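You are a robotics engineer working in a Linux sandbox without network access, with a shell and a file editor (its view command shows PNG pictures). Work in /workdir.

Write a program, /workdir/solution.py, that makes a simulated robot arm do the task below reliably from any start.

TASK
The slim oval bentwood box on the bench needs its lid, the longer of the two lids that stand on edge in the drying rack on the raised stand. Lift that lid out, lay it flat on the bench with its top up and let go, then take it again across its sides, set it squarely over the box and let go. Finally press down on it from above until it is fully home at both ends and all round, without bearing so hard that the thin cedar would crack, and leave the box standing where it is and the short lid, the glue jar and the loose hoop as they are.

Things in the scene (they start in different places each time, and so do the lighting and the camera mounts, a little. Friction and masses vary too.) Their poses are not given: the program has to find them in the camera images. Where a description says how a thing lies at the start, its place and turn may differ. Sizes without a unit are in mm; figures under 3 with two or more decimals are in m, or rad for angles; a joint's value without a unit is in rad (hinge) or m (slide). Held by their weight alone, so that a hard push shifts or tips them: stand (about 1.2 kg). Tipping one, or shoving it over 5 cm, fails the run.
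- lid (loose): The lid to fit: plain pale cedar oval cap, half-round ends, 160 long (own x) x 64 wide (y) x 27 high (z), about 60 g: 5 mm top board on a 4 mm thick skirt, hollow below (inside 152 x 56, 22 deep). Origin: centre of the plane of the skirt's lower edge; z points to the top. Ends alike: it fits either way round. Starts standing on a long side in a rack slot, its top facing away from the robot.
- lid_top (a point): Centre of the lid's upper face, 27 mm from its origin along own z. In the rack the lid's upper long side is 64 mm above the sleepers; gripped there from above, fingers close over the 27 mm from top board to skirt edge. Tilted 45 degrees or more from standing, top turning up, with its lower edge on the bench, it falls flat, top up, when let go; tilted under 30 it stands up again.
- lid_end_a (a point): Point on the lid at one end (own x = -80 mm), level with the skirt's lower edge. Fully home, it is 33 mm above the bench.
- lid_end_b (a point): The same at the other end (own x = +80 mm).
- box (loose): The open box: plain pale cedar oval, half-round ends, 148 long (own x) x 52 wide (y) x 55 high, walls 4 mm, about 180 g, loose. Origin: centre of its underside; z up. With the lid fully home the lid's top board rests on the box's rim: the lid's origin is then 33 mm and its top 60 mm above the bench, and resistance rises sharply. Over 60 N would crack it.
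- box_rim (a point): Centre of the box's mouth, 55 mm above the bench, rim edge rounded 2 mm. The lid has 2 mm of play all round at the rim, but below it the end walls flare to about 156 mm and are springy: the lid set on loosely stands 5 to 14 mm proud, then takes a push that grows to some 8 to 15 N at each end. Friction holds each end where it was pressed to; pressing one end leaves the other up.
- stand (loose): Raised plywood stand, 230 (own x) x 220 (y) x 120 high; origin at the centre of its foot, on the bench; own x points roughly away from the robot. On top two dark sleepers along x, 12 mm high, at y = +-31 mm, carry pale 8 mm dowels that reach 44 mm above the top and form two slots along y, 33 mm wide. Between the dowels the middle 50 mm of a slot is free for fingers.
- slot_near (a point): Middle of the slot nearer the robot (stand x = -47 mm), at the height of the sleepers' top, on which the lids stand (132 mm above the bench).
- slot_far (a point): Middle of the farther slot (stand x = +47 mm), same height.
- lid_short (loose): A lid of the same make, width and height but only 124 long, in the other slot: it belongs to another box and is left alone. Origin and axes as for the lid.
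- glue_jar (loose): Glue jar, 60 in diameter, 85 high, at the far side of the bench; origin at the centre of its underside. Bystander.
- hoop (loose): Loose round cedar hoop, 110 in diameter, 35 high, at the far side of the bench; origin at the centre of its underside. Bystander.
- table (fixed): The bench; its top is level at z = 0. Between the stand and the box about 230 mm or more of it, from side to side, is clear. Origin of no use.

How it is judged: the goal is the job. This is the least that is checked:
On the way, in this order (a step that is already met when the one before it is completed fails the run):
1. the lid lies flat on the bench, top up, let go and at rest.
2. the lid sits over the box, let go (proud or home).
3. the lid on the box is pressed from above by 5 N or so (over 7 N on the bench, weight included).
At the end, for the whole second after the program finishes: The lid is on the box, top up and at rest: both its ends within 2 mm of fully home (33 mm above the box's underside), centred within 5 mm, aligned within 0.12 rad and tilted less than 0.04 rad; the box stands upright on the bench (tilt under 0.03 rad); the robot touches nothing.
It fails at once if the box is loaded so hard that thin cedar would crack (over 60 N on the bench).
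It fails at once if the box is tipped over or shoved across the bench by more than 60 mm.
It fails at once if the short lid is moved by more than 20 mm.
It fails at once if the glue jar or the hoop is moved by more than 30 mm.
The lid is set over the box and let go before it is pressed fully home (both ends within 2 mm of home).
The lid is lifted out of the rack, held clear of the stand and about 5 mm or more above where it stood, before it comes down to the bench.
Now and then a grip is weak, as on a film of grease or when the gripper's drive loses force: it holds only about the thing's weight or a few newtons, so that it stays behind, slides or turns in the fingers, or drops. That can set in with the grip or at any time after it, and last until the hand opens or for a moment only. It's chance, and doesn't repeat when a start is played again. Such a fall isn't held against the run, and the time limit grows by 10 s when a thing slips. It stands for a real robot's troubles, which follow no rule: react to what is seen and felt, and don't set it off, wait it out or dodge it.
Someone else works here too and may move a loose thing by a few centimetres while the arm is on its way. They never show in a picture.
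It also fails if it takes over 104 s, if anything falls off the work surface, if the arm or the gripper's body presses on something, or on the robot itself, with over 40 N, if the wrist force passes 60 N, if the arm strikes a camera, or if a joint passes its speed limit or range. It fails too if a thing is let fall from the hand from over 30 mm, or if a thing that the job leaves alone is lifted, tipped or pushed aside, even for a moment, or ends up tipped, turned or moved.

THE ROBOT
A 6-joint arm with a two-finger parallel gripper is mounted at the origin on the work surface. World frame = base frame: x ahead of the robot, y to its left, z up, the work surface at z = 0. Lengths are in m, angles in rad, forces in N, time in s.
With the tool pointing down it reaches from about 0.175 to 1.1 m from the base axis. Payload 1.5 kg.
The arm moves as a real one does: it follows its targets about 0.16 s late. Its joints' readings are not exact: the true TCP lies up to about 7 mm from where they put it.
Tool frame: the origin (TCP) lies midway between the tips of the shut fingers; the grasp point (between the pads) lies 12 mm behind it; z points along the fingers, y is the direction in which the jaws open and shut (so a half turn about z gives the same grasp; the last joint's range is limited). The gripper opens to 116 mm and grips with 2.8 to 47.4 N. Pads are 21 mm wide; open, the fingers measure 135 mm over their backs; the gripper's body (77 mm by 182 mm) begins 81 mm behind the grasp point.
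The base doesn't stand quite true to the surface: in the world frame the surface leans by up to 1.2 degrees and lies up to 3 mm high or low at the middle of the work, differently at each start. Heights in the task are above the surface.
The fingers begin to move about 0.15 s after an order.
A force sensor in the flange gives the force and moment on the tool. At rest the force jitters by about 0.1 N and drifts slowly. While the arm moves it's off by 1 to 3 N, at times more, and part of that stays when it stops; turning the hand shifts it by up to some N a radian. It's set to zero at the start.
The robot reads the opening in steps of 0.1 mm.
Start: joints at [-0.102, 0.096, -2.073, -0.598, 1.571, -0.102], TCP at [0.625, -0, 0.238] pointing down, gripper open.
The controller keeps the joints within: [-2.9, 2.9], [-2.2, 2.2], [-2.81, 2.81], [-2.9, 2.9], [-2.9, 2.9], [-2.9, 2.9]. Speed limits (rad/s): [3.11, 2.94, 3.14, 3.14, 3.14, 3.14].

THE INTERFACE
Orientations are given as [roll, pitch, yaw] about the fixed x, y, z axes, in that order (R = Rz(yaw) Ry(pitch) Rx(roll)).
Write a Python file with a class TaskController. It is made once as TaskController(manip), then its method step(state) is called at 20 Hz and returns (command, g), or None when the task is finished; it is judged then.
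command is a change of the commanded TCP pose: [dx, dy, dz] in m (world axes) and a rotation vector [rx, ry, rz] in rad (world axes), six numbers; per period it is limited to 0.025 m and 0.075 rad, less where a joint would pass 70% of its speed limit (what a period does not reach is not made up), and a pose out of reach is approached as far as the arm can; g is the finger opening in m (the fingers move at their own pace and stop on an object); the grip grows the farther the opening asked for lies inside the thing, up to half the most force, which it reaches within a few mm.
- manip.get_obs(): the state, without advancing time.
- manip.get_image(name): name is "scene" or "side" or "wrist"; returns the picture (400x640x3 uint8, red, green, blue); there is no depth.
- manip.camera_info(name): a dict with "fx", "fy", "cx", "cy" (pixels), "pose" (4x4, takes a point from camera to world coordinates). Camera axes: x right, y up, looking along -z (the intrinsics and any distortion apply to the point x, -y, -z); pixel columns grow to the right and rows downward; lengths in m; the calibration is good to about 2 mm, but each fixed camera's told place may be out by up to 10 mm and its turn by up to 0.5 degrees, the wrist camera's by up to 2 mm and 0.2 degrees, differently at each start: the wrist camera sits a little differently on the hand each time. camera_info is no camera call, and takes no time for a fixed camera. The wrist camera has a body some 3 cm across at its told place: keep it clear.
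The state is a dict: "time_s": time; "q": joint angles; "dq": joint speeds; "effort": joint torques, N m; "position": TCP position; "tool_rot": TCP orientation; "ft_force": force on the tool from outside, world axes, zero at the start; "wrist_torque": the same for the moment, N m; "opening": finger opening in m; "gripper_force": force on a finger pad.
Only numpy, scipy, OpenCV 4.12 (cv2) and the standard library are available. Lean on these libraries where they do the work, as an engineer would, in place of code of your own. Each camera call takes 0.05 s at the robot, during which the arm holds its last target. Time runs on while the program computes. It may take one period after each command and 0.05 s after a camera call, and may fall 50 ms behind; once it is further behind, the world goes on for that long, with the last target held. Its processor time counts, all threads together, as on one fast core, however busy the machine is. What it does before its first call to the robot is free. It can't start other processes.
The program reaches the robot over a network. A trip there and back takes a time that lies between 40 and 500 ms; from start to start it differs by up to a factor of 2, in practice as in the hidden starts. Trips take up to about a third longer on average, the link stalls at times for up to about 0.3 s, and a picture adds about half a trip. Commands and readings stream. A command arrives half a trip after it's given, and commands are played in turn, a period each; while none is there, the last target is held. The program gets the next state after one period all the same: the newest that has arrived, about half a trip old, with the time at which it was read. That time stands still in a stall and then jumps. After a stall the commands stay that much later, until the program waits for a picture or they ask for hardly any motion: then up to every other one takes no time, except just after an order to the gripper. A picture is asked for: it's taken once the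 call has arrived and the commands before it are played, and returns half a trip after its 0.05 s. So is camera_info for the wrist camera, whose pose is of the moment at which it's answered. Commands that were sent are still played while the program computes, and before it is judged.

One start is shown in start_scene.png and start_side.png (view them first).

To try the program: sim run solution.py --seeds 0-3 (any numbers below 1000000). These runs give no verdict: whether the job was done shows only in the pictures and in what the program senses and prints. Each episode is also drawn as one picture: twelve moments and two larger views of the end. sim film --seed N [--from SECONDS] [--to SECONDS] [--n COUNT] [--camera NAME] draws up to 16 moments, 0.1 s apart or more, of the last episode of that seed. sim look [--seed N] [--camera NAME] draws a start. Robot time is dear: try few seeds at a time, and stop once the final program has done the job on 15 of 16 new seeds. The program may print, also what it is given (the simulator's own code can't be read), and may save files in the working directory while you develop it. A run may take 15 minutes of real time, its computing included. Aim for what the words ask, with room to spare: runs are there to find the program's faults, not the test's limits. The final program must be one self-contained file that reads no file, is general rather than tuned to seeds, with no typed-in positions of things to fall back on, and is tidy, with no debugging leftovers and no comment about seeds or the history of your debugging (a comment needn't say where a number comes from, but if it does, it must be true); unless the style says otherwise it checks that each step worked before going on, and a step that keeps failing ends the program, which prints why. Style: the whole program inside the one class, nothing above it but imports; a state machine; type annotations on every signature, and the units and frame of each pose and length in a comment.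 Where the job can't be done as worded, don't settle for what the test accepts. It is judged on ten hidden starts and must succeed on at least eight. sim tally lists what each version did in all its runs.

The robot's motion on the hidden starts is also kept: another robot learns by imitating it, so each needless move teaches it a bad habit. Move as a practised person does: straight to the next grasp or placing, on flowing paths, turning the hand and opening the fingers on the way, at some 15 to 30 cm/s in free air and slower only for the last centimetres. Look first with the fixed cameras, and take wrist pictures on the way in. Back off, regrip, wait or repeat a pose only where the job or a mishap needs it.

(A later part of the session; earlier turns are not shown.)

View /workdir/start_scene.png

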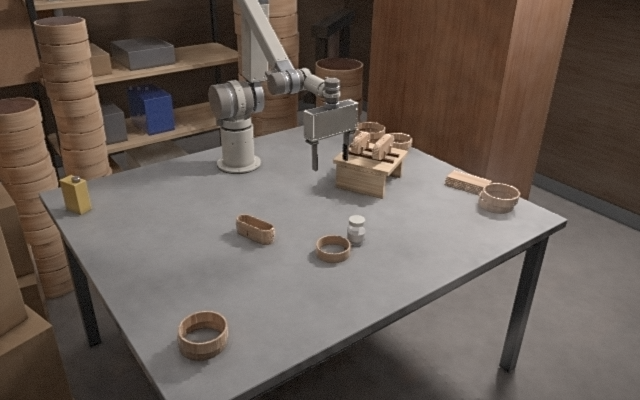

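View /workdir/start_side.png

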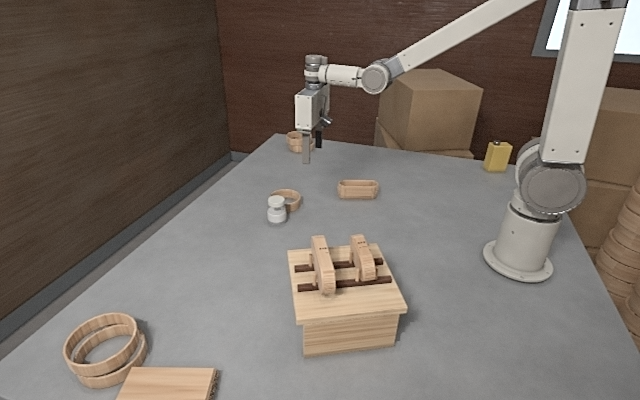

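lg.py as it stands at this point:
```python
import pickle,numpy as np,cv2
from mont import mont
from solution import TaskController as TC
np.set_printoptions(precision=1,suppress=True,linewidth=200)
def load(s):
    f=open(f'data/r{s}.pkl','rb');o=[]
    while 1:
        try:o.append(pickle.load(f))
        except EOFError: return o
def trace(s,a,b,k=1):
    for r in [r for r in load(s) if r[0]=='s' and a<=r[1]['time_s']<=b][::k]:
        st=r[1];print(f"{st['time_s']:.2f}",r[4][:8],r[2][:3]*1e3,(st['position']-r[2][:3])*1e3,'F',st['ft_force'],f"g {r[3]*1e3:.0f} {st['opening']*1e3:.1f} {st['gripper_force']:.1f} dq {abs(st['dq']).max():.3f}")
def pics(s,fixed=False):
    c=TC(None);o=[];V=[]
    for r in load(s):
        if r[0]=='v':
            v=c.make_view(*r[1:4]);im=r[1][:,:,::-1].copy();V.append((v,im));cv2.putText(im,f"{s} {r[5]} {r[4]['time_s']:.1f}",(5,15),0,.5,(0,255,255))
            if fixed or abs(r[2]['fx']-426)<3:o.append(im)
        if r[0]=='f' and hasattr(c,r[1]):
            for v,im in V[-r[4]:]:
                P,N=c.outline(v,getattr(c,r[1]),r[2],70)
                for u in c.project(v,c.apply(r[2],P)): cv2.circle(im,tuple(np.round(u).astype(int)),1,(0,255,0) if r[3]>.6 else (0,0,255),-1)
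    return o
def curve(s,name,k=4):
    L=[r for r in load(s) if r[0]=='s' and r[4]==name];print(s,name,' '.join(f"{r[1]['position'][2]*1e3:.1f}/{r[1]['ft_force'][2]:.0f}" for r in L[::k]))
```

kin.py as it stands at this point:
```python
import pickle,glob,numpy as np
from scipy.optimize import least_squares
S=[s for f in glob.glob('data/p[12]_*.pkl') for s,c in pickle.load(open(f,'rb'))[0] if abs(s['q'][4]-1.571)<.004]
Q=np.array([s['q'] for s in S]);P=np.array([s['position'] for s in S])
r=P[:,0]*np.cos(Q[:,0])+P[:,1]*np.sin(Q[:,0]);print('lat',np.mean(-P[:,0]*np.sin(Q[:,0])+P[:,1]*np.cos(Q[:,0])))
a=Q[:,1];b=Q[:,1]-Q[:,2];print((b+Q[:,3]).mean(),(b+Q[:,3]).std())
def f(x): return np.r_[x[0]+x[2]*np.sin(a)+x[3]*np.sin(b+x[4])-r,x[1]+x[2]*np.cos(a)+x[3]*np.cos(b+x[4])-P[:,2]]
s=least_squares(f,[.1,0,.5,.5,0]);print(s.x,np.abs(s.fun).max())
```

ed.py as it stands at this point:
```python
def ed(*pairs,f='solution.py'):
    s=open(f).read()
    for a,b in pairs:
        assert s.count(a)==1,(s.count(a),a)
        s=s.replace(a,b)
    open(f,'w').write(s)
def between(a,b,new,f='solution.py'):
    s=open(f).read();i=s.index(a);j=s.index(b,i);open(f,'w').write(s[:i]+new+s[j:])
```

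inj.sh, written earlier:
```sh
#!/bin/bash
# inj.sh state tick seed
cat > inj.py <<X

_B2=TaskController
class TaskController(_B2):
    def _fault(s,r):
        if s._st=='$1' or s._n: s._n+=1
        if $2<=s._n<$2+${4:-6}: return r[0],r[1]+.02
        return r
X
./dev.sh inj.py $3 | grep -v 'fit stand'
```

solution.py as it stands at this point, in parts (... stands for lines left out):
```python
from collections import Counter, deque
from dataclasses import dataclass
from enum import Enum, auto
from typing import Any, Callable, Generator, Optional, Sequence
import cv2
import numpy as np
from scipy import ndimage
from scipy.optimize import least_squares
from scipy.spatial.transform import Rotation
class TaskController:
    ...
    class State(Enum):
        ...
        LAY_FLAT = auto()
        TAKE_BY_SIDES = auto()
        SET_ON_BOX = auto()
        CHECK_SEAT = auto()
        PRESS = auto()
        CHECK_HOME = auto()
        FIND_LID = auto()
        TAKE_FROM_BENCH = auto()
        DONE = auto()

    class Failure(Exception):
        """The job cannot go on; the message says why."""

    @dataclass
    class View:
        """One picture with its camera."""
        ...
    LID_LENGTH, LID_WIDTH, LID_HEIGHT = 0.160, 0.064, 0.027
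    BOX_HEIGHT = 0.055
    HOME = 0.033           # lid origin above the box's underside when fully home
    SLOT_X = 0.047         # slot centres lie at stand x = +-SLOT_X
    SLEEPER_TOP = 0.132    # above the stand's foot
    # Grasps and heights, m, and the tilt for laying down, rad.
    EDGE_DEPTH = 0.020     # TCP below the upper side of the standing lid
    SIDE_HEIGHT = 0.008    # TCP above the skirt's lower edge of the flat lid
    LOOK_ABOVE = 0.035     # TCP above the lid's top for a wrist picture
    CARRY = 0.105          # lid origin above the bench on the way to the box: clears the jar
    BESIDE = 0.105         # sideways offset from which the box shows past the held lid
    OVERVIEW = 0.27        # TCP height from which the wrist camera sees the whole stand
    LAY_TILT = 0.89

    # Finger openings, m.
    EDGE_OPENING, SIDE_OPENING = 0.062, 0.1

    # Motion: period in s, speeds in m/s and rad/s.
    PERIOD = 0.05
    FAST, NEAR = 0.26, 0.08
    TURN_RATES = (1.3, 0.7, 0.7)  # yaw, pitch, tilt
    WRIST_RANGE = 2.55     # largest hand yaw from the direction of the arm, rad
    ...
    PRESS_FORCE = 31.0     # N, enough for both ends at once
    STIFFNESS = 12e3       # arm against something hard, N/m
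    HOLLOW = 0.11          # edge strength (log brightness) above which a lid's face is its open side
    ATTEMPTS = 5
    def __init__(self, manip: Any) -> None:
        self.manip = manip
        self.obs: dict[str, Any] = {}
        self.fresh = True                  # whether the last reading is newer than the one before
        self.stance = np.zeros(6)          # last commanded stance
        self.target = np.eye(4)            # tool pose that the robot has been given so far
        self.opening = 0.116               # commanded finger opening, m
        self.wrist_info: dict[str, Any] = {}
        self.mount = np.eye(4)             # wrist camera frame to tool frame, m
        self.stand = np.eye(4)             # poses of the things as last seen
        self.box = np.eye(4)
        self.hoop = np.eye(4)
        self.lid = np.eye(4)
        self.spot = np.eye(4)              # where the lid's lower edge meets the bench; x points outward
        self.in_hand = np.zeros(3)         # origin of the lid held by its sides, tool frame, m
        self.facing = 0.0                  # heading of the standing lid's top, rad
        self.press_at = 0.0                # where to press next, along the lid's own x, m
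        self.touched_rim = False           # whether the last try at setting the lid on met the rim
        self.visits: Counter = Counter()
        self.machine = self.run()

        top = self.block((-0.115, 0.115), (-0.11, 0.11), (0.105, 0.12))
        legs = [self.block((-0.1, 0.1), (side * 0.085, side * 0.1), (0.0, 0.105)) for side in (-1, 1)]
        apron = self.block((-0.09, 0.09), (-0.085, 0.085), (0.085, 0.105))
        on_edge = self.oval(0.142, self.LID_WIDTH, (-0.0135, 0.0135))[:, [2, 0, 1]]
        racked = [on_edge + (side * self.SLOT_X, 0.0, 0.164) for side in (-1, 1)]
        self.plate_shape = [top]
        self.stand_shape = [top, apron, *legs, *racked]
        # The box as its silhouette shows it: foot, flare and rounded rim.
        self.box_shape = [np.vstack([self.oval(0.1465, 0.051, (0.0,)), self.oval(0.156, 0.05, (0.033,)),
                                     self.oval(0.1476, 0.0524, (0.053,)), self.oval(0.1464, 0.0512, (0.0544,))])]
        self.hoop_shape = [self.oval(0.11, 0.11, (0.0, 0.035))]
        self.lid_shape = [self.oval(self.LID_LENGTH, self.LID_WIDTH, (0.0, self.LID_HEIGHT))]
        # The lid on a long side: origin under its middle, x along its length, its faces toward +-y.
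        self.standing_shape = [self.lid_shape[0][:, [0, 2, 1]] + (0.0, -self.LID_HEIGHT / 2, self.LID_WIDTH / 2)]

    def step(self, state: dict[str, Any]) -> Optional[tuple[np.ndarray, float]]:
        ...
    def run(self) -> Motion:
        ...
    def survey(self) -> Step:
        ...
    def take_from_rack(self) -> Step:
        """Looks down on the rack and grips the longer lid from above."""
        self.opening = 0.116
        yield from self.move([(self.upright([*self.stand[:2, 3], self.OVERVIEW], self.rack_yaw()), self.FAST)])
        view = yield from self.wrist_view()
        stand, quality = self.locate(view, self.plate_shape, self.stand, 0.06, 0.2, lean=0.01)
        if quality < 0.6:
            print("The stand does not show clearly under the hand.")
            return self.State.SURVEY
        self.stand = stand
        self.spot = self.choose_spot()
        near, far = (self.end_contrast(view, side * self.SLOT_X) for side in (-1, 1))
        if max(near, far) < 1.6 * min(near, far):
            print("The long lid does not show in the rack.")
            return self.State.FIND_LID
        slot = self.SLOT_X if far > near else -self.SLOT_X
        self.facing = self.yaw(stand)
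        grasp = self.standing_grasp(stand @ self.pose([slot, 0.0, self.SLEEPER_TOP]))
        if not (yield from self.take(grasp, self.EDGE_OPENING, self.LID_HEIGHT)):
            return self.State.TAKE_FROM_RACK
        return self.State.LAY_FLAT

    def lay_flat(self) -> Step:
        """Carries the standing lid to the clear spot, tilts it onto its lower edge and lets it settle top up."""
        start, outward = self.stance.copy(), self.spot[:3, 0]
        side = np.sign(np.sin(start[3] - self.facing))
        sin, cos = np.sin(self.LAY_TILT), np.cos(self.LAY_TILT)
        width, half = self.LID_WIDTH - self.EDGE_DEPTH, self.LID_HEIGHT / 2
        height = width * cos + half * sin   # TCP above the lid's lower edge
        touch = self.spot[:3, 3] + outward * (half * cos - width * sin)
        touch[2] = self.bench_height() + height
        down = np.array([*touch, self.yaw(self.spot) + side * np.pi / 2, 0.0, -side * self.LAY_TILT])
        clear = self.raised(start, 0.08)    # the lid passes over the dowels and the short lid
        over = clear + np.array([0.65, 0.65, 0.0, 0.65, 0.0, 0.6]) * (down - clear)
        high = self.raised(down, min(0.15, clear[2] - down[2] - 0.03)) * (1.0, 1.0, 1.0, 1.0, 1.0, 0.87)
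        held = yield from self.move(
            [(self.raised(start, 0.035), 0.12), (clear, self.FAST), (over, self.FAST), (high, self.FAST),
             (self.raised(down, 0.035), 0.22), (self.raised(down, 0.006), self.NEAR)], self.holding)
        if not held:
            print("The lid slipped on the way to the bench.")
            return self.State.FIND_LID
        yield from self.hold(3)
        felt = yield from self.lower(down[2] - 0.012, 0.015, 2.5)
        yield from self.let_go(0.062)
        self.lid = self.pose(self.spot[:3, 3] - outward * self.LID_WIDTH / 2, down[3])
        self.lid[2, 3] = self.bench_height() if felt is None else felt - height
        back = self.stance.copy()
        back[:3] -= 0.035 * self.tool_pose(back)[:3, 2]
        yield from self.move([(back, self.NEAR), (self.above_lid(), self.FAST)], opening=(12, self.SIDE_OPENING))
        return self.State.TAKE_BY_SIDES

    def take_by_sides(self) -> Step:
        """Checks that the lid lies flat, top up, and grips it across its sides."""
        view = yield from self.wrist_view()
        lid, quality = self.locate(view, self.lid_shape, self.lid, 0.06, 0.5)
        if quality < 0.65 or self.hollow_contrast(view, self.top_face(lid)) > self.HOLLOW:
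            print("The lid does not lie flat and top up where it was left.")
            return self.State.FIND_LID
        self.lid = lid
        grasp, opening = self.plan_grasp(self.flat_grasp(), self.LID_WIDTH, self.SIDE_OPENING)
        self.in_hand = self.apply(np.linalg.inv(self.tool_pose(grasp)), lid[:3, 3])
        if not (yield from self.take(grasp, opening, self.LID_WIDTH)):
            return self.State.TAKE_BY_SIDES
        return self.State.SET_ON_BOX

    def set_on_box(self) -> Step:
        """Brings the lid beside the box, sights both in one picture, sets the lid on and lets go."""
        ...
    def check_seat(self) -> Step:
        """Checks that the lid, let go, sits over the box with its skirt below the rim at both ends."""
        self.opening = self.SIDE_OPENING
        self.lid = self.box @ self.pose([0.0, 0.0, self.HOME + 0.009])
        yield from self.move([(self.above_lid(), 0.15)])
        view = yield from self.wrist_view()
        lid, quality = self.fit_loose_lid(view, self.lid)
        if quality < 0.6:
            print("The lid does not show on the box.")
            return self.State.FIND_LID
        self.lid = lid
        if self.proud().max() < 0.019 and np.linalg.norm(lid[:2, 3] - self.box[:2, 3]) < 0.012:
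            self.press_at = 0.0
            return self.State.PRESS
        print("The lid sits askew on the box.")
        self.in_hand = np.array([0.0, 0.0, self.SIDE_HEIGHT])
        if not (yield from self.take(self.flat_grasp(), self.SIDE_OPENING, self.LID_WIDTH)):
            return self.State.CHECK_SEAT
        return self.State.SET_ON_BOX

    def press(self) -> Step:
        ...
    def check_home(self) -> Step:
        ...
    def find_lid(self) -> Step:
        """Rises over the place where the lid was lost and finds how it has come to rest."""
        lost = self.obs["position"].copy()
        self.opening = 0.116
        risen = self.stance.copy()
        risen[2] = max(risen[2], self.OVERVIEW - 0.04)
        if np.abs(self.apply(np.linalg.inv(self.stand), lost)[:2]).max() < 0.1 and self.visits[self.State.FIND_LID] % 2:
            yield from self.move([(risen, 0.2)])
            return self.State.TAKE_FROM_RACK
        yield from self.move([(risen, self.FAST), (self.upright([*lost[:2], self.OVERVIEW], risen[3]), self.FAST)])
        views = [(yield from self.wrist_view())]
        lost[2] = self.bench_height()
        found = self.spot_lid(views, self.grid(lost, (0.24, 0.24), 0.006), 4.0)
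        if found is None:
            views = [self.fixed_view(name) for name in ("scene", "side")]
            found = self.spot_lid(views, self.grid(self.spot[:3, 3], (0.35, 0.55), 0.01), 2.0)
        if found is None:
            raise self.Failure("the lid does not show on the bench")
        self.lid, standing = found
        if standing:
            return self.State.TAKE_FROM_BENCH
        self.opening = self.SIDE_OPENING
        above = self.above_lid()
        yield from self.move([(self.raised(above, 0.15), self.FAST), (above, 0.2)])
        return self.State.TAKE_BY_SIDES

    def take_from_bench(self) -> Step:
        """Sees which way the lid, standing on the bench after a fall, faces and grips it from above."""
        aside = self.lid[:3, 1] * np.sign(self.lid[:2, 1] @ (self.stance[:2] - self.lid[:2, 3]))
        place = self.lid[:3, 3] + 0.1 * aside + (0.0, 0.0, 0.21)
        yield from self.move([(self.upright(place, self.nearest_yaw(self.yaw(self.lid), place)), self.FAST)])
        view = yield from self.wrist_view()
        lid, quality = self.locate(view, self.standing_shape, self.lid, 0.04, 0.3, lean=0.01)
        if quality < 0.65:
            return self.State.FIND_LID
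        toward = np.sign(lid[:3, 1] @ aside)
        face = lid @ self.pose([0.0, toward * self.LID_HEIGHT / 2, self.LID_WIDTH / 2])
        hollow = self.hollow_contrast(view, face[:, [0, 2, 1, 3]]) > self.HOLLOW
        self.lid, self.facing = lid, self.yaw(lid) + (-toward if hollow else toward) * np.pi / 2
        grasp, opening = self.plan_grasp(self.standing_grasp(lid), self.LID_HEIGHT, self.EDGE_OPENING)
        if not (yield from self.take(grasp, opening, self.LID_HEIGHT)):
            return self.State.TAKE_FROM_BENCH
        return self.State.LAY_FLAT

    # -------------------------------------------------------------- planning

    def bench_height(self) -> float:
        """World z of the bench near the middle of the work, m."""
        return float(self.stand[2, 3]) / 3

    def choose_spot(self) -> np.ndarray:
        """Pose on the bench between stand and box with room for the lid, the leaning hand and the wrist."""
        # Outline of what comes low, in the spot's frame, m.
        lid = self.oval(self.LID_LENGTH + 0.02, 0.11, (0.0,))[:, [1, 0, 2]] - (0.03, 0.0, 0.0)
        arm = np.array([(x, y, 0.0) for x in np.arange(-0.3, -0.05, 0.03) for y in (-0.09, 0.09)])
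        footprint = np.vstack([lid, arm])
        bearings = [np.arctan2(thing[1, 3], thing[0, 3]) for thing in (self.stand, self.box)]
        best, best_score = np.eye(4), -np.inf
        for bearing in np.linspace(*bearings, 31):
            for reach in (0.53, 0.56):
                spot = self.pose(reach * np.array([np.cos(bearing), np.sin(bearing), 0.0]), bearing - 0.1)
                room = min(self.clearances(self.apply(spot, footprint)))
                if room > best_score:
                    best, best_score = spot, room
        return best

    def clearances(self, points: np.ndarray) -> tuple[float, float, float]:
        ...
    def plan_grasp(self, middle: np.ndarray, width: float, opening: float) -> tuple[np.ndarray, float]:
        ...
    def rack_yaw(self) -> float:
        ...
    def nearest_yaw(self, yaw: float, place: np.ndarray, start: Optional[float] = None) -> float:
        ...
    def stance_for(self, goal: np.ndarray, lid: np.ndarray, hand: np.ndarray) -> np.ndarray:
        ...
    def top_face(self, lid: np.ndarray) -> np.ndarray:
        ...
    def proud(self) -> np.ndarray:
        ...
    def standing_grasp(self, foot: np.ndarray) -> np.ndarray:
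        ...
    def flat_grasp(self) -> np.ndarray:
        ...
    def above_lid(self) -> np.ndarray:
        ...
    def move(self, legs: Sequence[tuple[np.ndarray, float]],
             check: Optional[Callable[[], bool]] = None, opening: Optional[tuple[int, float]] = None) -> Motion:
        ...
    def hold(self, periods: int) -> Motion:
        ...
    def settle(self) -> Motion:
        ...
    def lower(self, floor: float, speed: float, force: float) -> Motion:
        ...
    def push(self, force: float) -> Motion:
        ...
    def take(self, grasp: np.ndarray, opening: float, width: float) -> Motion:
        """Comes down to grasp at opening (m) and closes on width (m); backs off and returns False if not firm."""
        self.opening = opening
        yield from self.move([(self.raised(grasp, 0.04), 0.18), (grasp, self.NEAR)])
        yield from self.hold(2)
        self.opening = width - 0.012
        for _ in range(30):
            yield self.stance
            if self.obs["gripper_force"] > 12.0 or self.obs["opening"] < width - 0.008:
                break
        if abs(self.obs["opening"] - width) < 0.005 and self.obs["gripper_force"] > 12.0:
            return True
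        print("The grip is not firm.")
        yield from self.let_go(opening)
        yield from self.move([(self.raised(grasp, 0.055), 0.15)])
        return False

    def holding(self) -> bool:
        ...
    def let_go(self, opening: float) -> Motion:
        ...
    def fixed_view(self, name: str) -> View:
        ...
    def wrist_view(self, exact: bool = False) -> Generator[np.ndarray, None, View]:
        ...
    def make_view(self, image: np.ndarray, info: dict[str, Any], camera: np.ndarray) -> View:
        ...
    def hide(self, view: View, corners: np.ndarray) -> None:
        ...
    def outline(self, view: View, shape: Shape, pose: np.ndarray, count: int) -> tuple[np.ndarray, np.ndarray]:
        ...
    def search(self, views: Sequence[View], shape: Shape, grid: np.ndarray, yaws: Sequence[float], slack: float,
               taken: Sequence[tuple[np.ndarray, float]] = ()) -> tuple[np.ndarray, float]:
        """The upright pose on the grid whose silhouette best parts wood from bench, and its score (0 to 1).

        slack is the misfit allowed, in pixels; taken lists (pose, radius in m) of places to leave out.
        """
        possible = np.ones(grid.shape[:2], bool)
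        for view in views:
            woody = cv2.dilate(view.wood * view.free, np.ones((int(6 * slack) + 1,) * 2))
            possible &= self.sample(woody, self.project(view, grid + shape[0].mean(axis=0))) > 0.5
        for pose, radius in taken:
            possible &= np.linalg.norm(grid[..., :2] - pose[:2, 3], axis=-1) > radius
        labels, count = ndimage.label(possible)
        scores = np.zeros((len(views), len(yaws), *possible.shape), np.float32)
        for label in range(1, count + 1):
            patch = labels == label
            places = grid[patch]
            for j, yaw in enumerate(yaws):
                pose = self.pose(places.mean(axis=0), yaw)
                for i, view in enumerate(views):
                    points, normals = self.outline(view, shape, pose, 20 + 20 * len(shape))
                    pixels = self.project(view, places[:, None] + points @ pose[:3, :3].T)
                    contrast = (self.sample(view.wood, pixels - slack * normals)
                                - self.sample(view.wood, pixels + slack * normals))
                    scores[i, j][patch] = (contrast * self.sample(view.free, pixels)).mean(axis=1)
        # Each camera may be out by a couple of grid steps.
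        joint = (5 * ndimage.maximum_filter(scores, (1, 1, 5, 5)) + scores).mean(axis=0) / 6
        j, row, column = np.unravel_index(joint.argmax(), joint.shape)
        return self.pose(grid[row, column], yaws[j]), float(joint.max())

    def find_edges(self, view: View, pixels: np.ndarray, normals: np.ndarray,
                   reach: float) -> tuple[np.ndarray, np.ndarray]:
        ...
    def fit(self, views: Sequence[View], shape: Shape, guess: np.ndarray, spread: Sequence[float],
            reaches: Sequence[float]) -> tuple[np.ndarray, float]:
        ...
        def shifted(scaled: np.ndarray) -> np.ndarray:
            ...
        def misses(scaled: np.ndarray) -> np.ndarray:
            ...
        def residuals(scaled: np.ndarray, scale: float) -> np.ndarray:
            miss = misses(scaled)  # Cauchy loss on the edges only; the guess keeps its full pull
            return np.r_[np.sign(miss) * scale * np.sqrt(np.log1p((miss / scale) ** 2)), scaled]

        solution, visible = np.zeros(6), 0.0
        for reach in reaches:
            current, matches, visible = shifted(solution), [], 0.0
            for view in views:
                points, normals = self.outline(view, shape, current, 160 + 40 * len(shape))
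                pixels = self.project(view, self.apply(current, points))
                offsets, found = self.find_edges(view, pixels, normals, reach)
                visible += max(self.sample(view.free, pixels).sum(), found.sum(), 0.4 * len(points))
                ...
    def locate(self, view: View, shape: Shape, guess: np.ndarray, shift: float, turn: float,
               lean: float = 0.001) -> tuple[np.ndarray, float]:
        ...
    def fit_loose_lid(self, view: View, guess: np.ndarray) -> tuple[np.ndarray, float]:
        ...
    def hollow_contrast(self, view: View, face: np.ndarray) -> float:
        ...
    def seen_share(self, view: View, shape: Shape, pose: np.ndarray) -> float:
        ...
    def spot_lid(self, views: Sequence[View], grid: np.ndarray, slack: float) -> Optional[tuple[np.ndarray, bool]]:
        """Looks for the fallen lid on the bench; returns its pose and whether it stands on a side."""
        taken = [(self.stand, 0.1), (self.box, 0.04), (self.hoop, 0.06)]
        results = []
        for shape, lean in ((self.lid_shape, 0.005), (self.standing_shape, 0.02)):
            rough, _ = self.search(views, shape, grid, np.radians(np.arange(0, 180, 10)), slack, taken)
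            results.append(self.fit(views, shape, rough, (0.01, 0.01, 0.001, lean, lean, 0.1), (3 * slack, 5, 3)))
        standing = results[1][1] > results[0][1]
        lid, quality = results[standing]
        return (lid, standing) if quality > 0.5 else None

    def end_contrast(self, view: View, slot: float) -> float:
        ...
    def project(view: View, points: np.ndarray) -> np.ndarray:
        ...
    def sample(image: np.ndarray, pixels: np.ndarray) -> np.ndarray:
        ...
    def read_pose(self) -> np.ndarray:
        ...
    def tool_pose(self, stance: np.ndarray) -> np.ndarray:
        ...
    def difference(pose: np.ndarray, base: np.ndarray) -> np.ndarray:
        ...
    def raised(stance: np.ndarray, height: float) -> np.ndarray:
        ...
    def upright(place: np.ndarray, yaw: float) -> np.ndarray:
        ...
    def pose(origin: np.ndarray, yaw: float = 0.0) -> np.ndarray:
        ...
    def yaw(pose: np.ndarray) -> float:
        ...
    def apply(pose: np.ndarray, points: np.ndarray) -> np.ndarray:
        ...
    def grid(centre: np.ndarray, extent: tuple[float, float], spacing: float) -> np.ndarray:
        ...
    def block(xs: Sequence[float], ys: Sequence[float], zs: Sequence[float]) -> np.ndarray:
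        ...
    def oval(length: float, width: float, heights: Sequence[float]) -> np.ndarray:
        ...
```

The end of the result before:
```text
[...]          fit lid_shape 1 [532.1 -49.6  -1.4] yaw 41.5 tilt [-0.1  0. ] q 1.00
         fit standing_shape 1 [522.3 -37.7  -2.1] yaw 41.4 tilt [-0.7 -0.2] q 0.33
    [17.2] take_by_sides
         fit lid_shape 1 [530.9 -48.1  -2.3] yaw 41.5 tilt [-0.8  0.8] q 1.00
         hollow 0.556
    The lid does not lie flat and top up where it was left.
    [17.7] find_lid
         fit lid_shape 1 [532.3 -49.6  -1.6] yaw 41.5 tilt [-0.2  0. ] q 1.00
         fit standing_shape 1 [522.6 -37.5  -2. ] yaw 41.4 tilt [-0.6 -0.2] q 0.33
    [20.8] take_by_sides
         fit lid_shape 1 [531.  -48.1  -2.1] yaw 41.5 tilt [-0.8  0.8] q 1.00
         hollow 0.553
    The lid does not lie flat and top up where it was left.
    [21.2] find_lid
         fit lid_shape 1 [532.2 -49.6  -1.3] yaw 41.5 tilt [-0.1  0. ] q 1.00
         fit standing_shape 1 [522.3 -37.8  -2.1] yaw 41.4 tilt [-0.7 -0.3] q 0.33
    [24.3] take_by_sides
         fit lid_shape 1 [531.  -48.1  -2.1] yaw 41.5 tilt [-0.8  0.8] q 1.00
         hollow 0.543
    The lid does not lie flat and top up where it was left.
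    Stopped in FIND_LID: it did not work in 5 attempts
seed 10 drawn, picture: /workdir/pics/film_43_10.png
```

```bash
cd /workdir; python3 t5.py | grep -e start -e '^\['; python3 -c "
from lg import *
mont(pics(6,True)[3:6]+pics(7)[1:3]+pics(10)[1:2],3,'a.png')"
```

View /workdir/a.png

```text
[464.7  26.    1.2] [-1.3 -2. ] True
Traceback (most recent call last):
  File "/workdir/t5.py", line 26, in <module>
    r=[r for r in V if r[5]=='set_on_box'][-1];v=view(r);h=c.read_pose();t=time.time()
      ~~~~~~~~~~~~~~~~~~~~~~~~~~~~~~~~~~~~^^^^
IndexError: list index out of range
```

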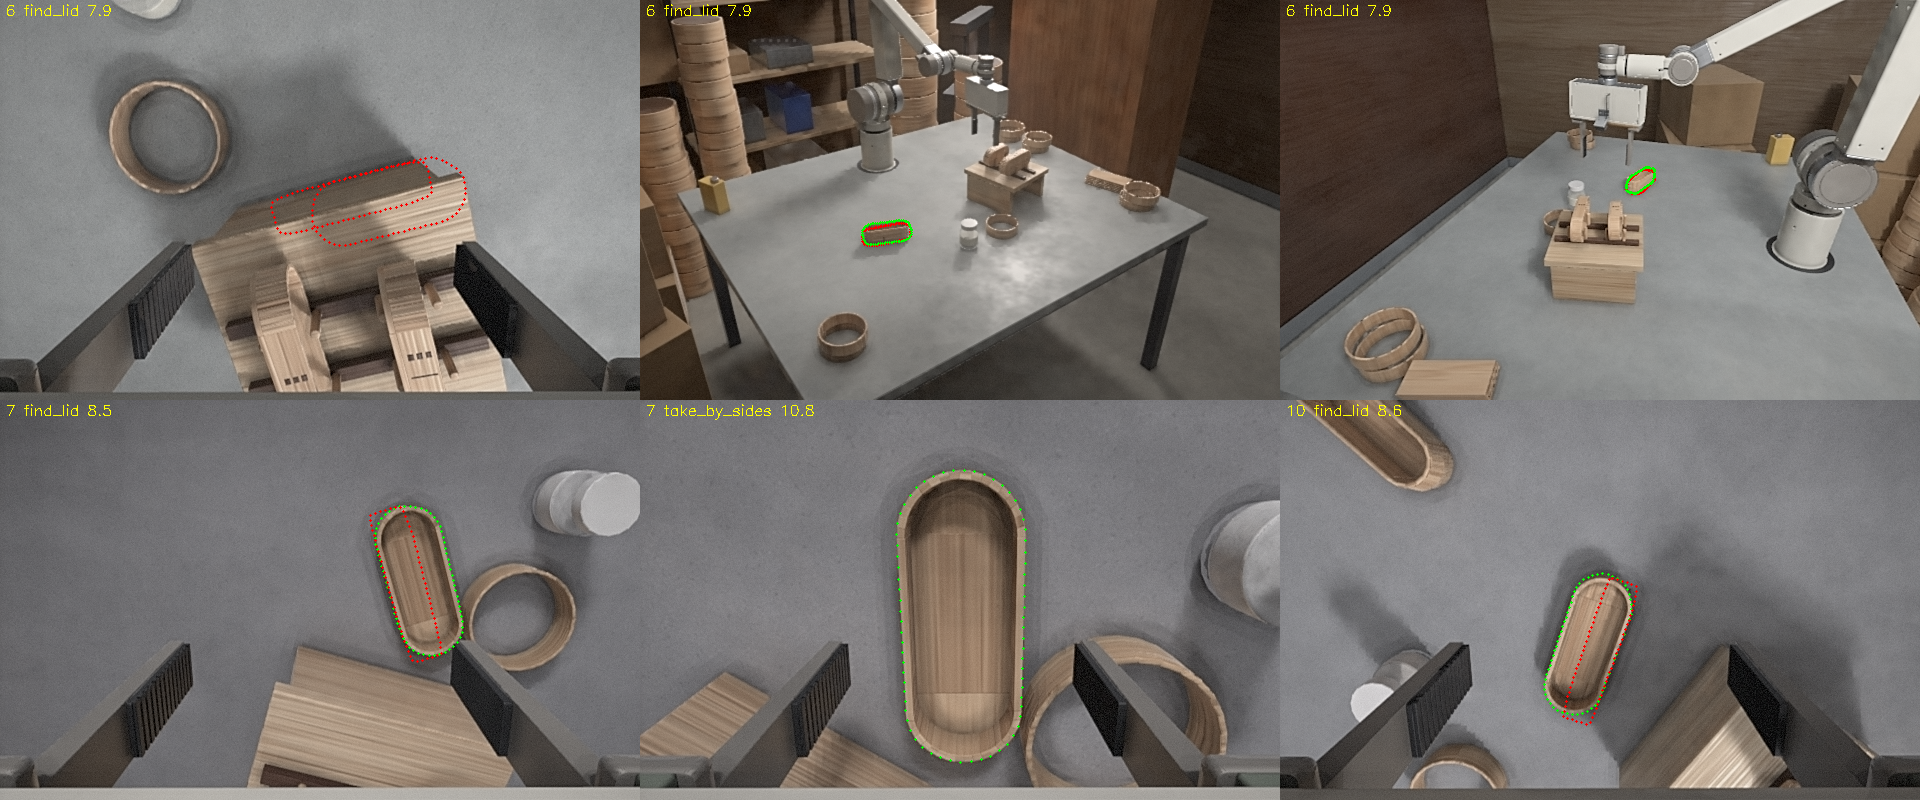

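```bash
cd /workdir; cat > kin.py <<'E'
from lg import *
from scipy.optimize import least_squares
S=[r[1] for s in(1,2,3,4,5,8,9) for r in load(s) if r[0]=='s']
Q=np.array([s['q'] for s in S]);P=np.array([s['position'] for s in S])
r=P[:,0]*np.cos(Q[:,0])+P[:,1]*np.sin(Q[:,0]);a=Q[:,1];b=a-Q[:,2];c=b+Q[:,3];s5=np.sin(Q[:,4])
def f(x): return np.r_[x[1]*np.sin(a)+x[2]*np.sin(b)+x[3]*np.sin(c)+x[4]*np.cos(c)*s5-r,x[0]+x[1]*np.cos(a)+x[2]*np.cos(b)+x[3]*np.cos(c)-x[4]*np.sin(c)*s5-P[:,2]]
s=least_squares(f,[.25,.5,.5,.17,.2]);x=s.x;print(x*1e3,np.abs(s.fun).max())
z4=x[0]+x[1]*np.cos(a)+x[2]*np.cos(b);r4=x[1]*np.sin(a)+x[2]*np.sin(b);k=z4.argmin();print(z4[k],r4[k],Q[k].round(3).tolist(),P[k]*1e3,Q.min(0).tolist(),Q.max(0).tolist())
E
python3 kin.py; sim film --seed 5 --from 9.9 --to 10.3 --n 2 --camera side
```

```text
[287.  472.8 493.7 168.5 241.3] 5.551115123125783e-16
0.04840959693427549 0.2369278386541732 [0.061, 1.085, -2.432, -2.839, 1.589, -1.586] [525.4 100.4  28.1] [-0.71059101182558, -0.4345133968627586, -2.7057736950353584, -2.9033035698304923, 1.0918879022258252, -2.316532578843866] [0.5742149662682687, 1.105267350568468, -1.91836665544629, -0.49472135269641143, 1.7414159535284415, 2.3896261545924466]
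picture: /workdir/pics/part_0_5.png
```

View /workdir/pics/part_0_5.png

```bash
cd /workdir; cat >> kin.py <<'E'
for s in(1,2,3,4,5,8,9):
    Q=np.array([r[1]['q'] for r in load(s) if r[0]=='s']);a=Q[:,1];b=a-Q[:,2];print(s,'q4 min %.3f'%Q[:,3].min(),'z4 min %.0f'%((x[0]+x[1]*np.cos(a)+x[2]*np.cos(b)).min()*1e3))
def ik(r,z,t):
    c=np.pi/2-t;R=r-x[3]*np.sin(c)-x[4]*np.cos(c);Z=z-x[3]*np.cos(c)+x[4]*np.sin(c)-x[0];d2=R*R+Z*Z
    e=np.arccos((d2-x[1]**2-x[2]**2)/(2*x[1]*x[2]));a=np.arctan2(R,Z)-np.arctan2(x[2]*np.sin(e),x[1]+x[2]*np.cos(e));return f'q3 {-e:.2f} q4 {c-a-e:.2f} z4 {(Z+x[0])*1e3:.0f} r4 {R*1e3:.0f}'
for r in .48,.52,.56,.6:
  for t in .79,.83,.89: print(r,t,ik(r,.044*np.cos(t)+.0135*np.sin(t)-.006,t))
E
python3 kin.py
```

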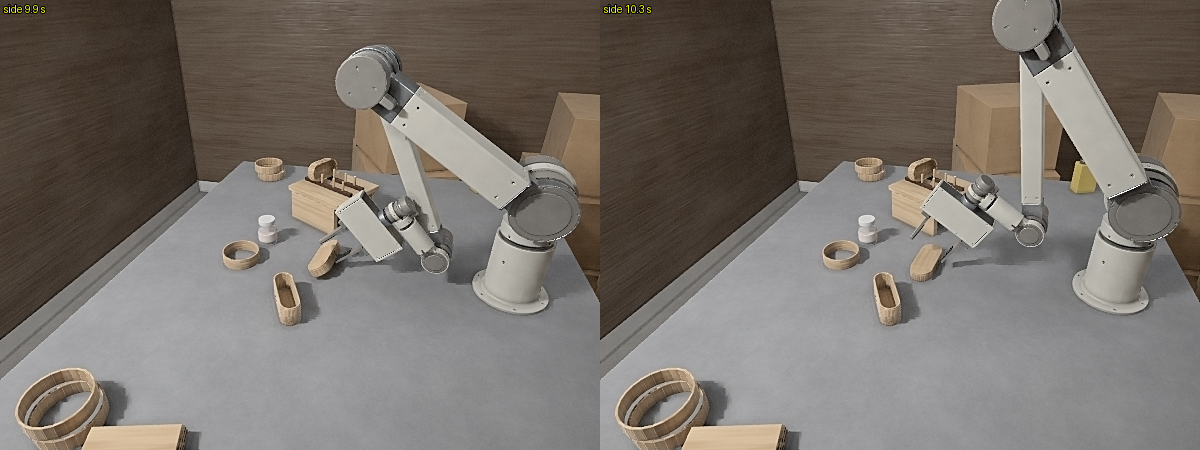

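```text
[287.  472.8 493.7 168.5 241.3] 5.551115123125783e-16
0.04840959693427549 0.2369278386541732 [0.061, 1.085, -2.432, -2.839, 1.589, -1.586] [525.4 100.4  28.1] [-0.71059101182558, -0.4345133968627586, -2.7057736950353584, -2.9033035698304923, 1.0918879022258252, -2.316532578843866] [0.5742149662682687, 1.105267350568468, -1.91836665544629, -0.49472135269641143, 1.7414159535284415, 2.3896261545924466]
1 q4 min -2.903 z4 min 57
2 q4 min -2.891 z4 min 61
3 q4 min -2.857 z4 min 48
4 q4 min -2.903 z4 min 63
5 q4 min -2.903 z4 min 53
8 q4 min -2.903 z4 min 55
9 q4 min -2.903 z4 min 55
0.48 0.79 q3 -2.56 q4 -2.82 z4 85 r4 190
0.48 0.83 q3 -2.54 q4 -2.88 z4 72 r4 188
0.48 0.89 q3 -2.51 q4 -2.98 z4 53 r4 186
0.52 0.79 q3 -2.50 q4 -2.70 z4 85 r4 230
0.52 0.83 q3 -2.48 q4 -2.76 z4 72 r4 228
0.52 0.89 q3 -2.46 q4 -2.86 z4 53 r4 226
0.56 0.79 q3 -2.43 q4 -2.59 z4 85 r4 270
0.56 0.83 q3 -2.42 q4 -2.66 z4 72 r4 268
0.56 0.89 q3 -2.39 q4 -2.75 z4 53 r4 266
0.6 0.79 q3 -2.36 q4 -2.49 z4 85 r4 310
0.6 0.83 q3 -2.34 q4 -2.56 z4 72 r4 308
0.6 0.89 q3 -2.32 q4 -2.65 z4 53 r4 306
```

```bash
cd /workdir; python3 - <<'E'
from ed import *
ed(("    LAY_TILT = 0.89\n","    LAY_TILT = 0.80        # enough to fall flat; more brings the wrist down to the bench\n"),
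("for reach in (0.53, 0.56):","for reach in (0.555, 0.58):"),
("np.arange(-0.3, -0.05, 0.03)","np.arange(-0.32, -0.05, 0.03)"),
("""        back[:3] -= 0.035 * self.tool_pose(back)[:3, 2]
""","""        back[:3] -= 0.035 * self.tool_pose(back)[:3, 2]
        back[5] *= 0.8
"""),
("        TAKE_FROM_BENCH = auto()\n","        TAKE_FROM_BENCH = auto()\n        TURN_OVER = auto()\n"),
("""        if quality < 0.65 or self.hollow_contrast(view, self.top_face(lid)) > self.HOLLOW:
            print("The lid does not lie flat and top up where it was left.")
""","""        if quality < 0.65:
            print("The lid does not lie flat where it was left.")
"""),
("""            return self.State.TAKE_BY_SIDES
        return self.State.SET_ON_BOX
""","""            return self.State.TAKE_BY_SIDES
        if hollow:
            print("The lid lies upside down.")
            return self.State.TURN_OVER
        return self.State.SET_ON_BOX
"""),
("""        self.lid = lid
        grasp, opening = self.plan_grasp(self.flat""","""        self.lid = lid
        hollow = self.hollow_contrast(view, self.top_face(lid)) > self.HOLLOW
        grasp, opening = self.plan_grasp(self.flat"""),
('"""Checks that the lid lies flat, top up, and grips it across its sides."""','"""Checks how the flat lid lies and grips it across its sides."""'),
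("""            print("The long lid does not show in the rack.")
""","""            print("The long lid does not show in the rack.")
            self.rack_checked = True
"""),
("""        slot = self.SLOT_X if far""","""        self.rack_checked = False
        slot = self.SLOT_X if far"""),
("        self.visits: Counter","        self.rack_checked = False          # whether the lid is known to be out of the rack\n        self.visits: Counter"),
("""        felt = yield from self.lower(down[2]""","""        self.rack_checked = True
        felt = yield from self.lower(down[2]"""),
("""        taken = [(self.stand, 0.1), (self.box, 0.04), (self.hoop, 0.06)]
""","""        for view in views:
            for shape, pose in ((self.stand_shape, self.stand), (self.box_shape, self.box), (self.hoop_shape, self.hoop)):
                for part in shape:
                    self.hide(view, self.apply(pose, part))
        taken = [(self.stand, 0.1), (self.box, 0.04), (self.hoop, 0.06)]
"""),
("return (lid, standing) if quality > 0.5 else None","return (lid, standing) if quality > 0.55 else None"),
("""    # -------------------------------------------------------------- planning""",'''    def turn_over(self) -> Step:
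        """Turns the lid, held upside down by its sides, end over end at the clear spot."""
        def at(outward: float, height: float, pitch: float = 0.0) -> np.ndarray:
            """Stance in the spot's upright plane: TCP outward of the spot and above the bench (m), pitch (rad)."""
            return np.array([*self.apply(self.spot, np.array([outward, 0.0, bench + height])),
                             self.yaw(self.spot), pitch, 0.0])

        bench = (self.lid[2, 3] + self.bench_height()) / 2
        middle = -0.05 - self.in_hand[0]
        held = yield from self.move([(self.raised(self.stance, 0.2), self.FAST), (at(middle, 0.19), self.FAST),
                                     (at(middle, 0.04), self.FAST), (at(middle, 0.012), self.NEAR)], self.holding)
        if not held:
            return self.State.FIND_LID
        yield from self.let_go(0.09)
        # Take it near its inner end with the hand leaning back, and swing the outer end down and under.
        yield from self.move([(at(-0.08, 0.014, -0.68), self.NEAR)])
        if not (yield from self.close_on(self.LID_WIDTH)):
            return self.State.FIND_LID
        swing = [(at(-0.09, 0.09, -0.3), 0.15), (at(-0.13, 0.15, 0.3), 0.15), (at(-0.16, 0.135, 1.3), 0.15)]
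        # That end then trails on the bench, which turns the lid in the fingers until it lies flat.
        glide = [(at(outward, height, pitch), self.NEAR) for outward, height, pitch in (
            (-0.135, 0.112, 1.3), (-0.09, 0.09, 1.2), (-0.055, 0.06, 0.8), (-0.03, 0.035, 0.4), (-0.02, 0.012, 0.0))]
        if not (yield from self.move(swing + glide, self.holding)):
            return self.State.FIND_LID
        yield from self.let_go(self.SIDE_OPENING)
        self.lid = self.spot @ self.pose([-0.055, 0.0, bench])
        yield from self.move([(self.above_lid(), 0.15)])
        return self.State.TAKE_BY_SIDES

    # -------------------------------------------------------------- planning'''),
("""        yield from self.hold(2)
        self.opening = width - 0.012
""","""        if (yield from self.close_on(width)):
            return True
        yield from self.let_go(opening)
        yield from self.move([(self.raised(grasp, 0.055), 0.15)])
        return False

    def close_on(self, width: float) -> Motion:
        \"\"\"Closes the fingers on width (m); returns whether they hold that firmly.\"\"\"
        yield from self.hold(2)
        self.opening = width - 0.012
"""),
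("""        print("The grip is not firm.")
        yield from self.let_go(opening)
        yield from self.move([(self.raised(grasp, 0.055), 0.15)])
""","""        print("The grip is not firm.")
"""),
)
between('        lost = self.obs["position"].copy()',"        views = [(yield",'''        lost = self.obs["position"].copy()
        self.opening = 0.116
        risen = self.stance.copy()
        risen[2] = max(risen[2], self.OVERVIEW - 0.04)
        if not self.rack_checked and self.clearances(lost[None])[0] < 0.03:
            yield from self.move([(risen, 0.2)])
            return self.State.TAKE_FROM_RACK
        aim = (lost + self.spot[:3, 3]) / 2 if self.clearances(lost[None])[0] < 0.03 else lost
        yield from self.move([(risen, self.FAST), (self.upright([*aim[:2], self.OVERVIEW], risen[3]), self.FAST)])
''')
ed(("""        lost[2] = self.bench_height()
        found = self.spot_lid(views, self.grid(lost, (0.24, 0.24), 0.006), 4.0)""","""        found = self.spot_lid(views, self.grid(np.array([*aim[:2], self.bench_height()]), (0.24, 0.24), 0.006), 4.0)"""))
E
./inj.sh lay_flat 24 10; ./inj.sh lay_flat 11 6
```

```text
seed 10: ran (36.49 s, 0.32 s of it while the program computed)
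  peaks (forces smoothed over 0.04 s; joint_speed as a share of its limit): {'wrist_N': 35.88, 'joint_speed': 0.51}
    [0.0] survey
         fit box_shape 2 [ 603.  -326.4   -0.1] yaw 108.0 tilt [0. 0.] q 0.93
    [0.0] take_from_rack
         fit plate_shape 1 [443.  169.5  -4.6] yaw 24.8 tilt [-1.   0.5] q 0.99
         ends 0.052
         ends 0.614
    [4.3] lay_flat
    The lid slipped on the way to the bench.
    [6.5] find_lid
         fit lid_shape 1 [ 581.1 -164.9   -0.5] yaw 118.9 tilt [-0.1 -0. ] q 0.39
         fit standing_shape 1 [ 585.7 -160.6   -4.8] yaw 119.4 tilt [1.9 1.1] q 0.99
    [8.5] take_from_bench
         fit standing_shape 1 [ 589.9 -161.6   -5.1] yaw 119.0 tilt [0.5 1.2] q 1.00
         hollow 0.118
    [12.6] lay_flat
         lower floor 26.8 felt 41.0 cmd 35.1
    [18.1] take_by_sides
         fit lid_shape 1 [ 483.9 -204.8   -2.9] yaw -118.7 tilt [ 0.5 -1. ] q 1.00
         hollow 0.040
    [20.1] set_on_box
         fit lid_shape 1 [ 505.7 -357.7  102.9] yaw -72.0 tilt [ 0.3 -0. ] q 0.85
         fit box_shape 1 [ 595.5 -339.6   -6.3] yaw 107.2 tilt [0.4 1.1] q 1.00
         seen 0.66
         lower floor 45.0 felt None cmd 45.0
    [25.2] check_seat
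         fit lid_shape 1 [ 596.9 -339.6   33.7] yaw 107.4 tilt [0.1 1. ] q 1.00
         proud [7.5 6.6]
    [26.5] press
         push True home 53.7 z 54.9 [ 7.  -2.7 31.7]
    [34.7] check_home
         fit lid_shape 1 [ 596.9 -339.5   25.7] yaw 107.4 tilt [0.5 1.1] q 1.00
         proud [-1.  -0.8]
    The lid is home.
seed 10 drawn, picture: /workdir/pics/film_44_10.png
seed 6: ran (35.59 s, 0.16 s of it while the program computed)
  peaks (forces smoothed over 0.04 s; joint_speed as a share of its limit): {'wrist_N': 36.83, 'joint_speed': 0.55}
    [0.0] survey
         fit box_shape 2 [ 520.7 -269.4    0.3] yaw 69.0 tilt [ 0. -0.] q 0.98
    [0.0] take_from_rack
         fit plate_shape 1 [531.7 248.5  -1.4] yaw 10.4 tilt [-0.8  0.2] q 0.95
         ends 0.053
         ends 0.327
    [4.7] lay_flat
    The lid slipped on the way to the bench.
    [6.2] find_lid
    [6.6] take_from_rack
         fit plate_shape 1 [529.1 247.4  -0.5] yaw 11.1 tilt [-1.1  0.1] q 1.00
         ends 0.059
         ends 0.102
    [10.3] lay_flat
         lower floor 28.2 felt 44.7 cmd 37.9
    [16.1] take_by_sides
         fit lid_shape 1 [525.1 -69.6   0.3] yaw -102.0 tilt [ 0.3 -1. ] q 1.00
         hollow 0.052
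    [18.4] set_on_box
         fit lid_shape 1 [ 423.4 -231.8  105. ] yaw -111.0 tilt [-0.  -0.1] q 0.99
         fit box_shape 1 [ 516.1 -263.3    0.6] yaw 67.4 tilt [-0.4  1. ] q 0.99
         seen 0.76
         lower floor 51.6 felt None cmd 51.6
    [23.9] check_seat
         fit lid_shape 1 [ 519.4 -264.4   40.6] yaw 66.9 tilt [-0.   1.5] q 1.00
         proud [6.4 7.7]
    [25.1] press
         push True home 60.6 z 59.0 [  6.1 -11.1  31.2]
    [33.7] check_home
         fit lid_shape 1 [ 516.9 -261.3   32.6] yaw 67.1 tilt [-0.4  0.6] q 1.00
         proud [-1.1 -0.8]
    The lid is home.
seed 6 drawn, picture: /workdir/pics/film_45_6.png
```

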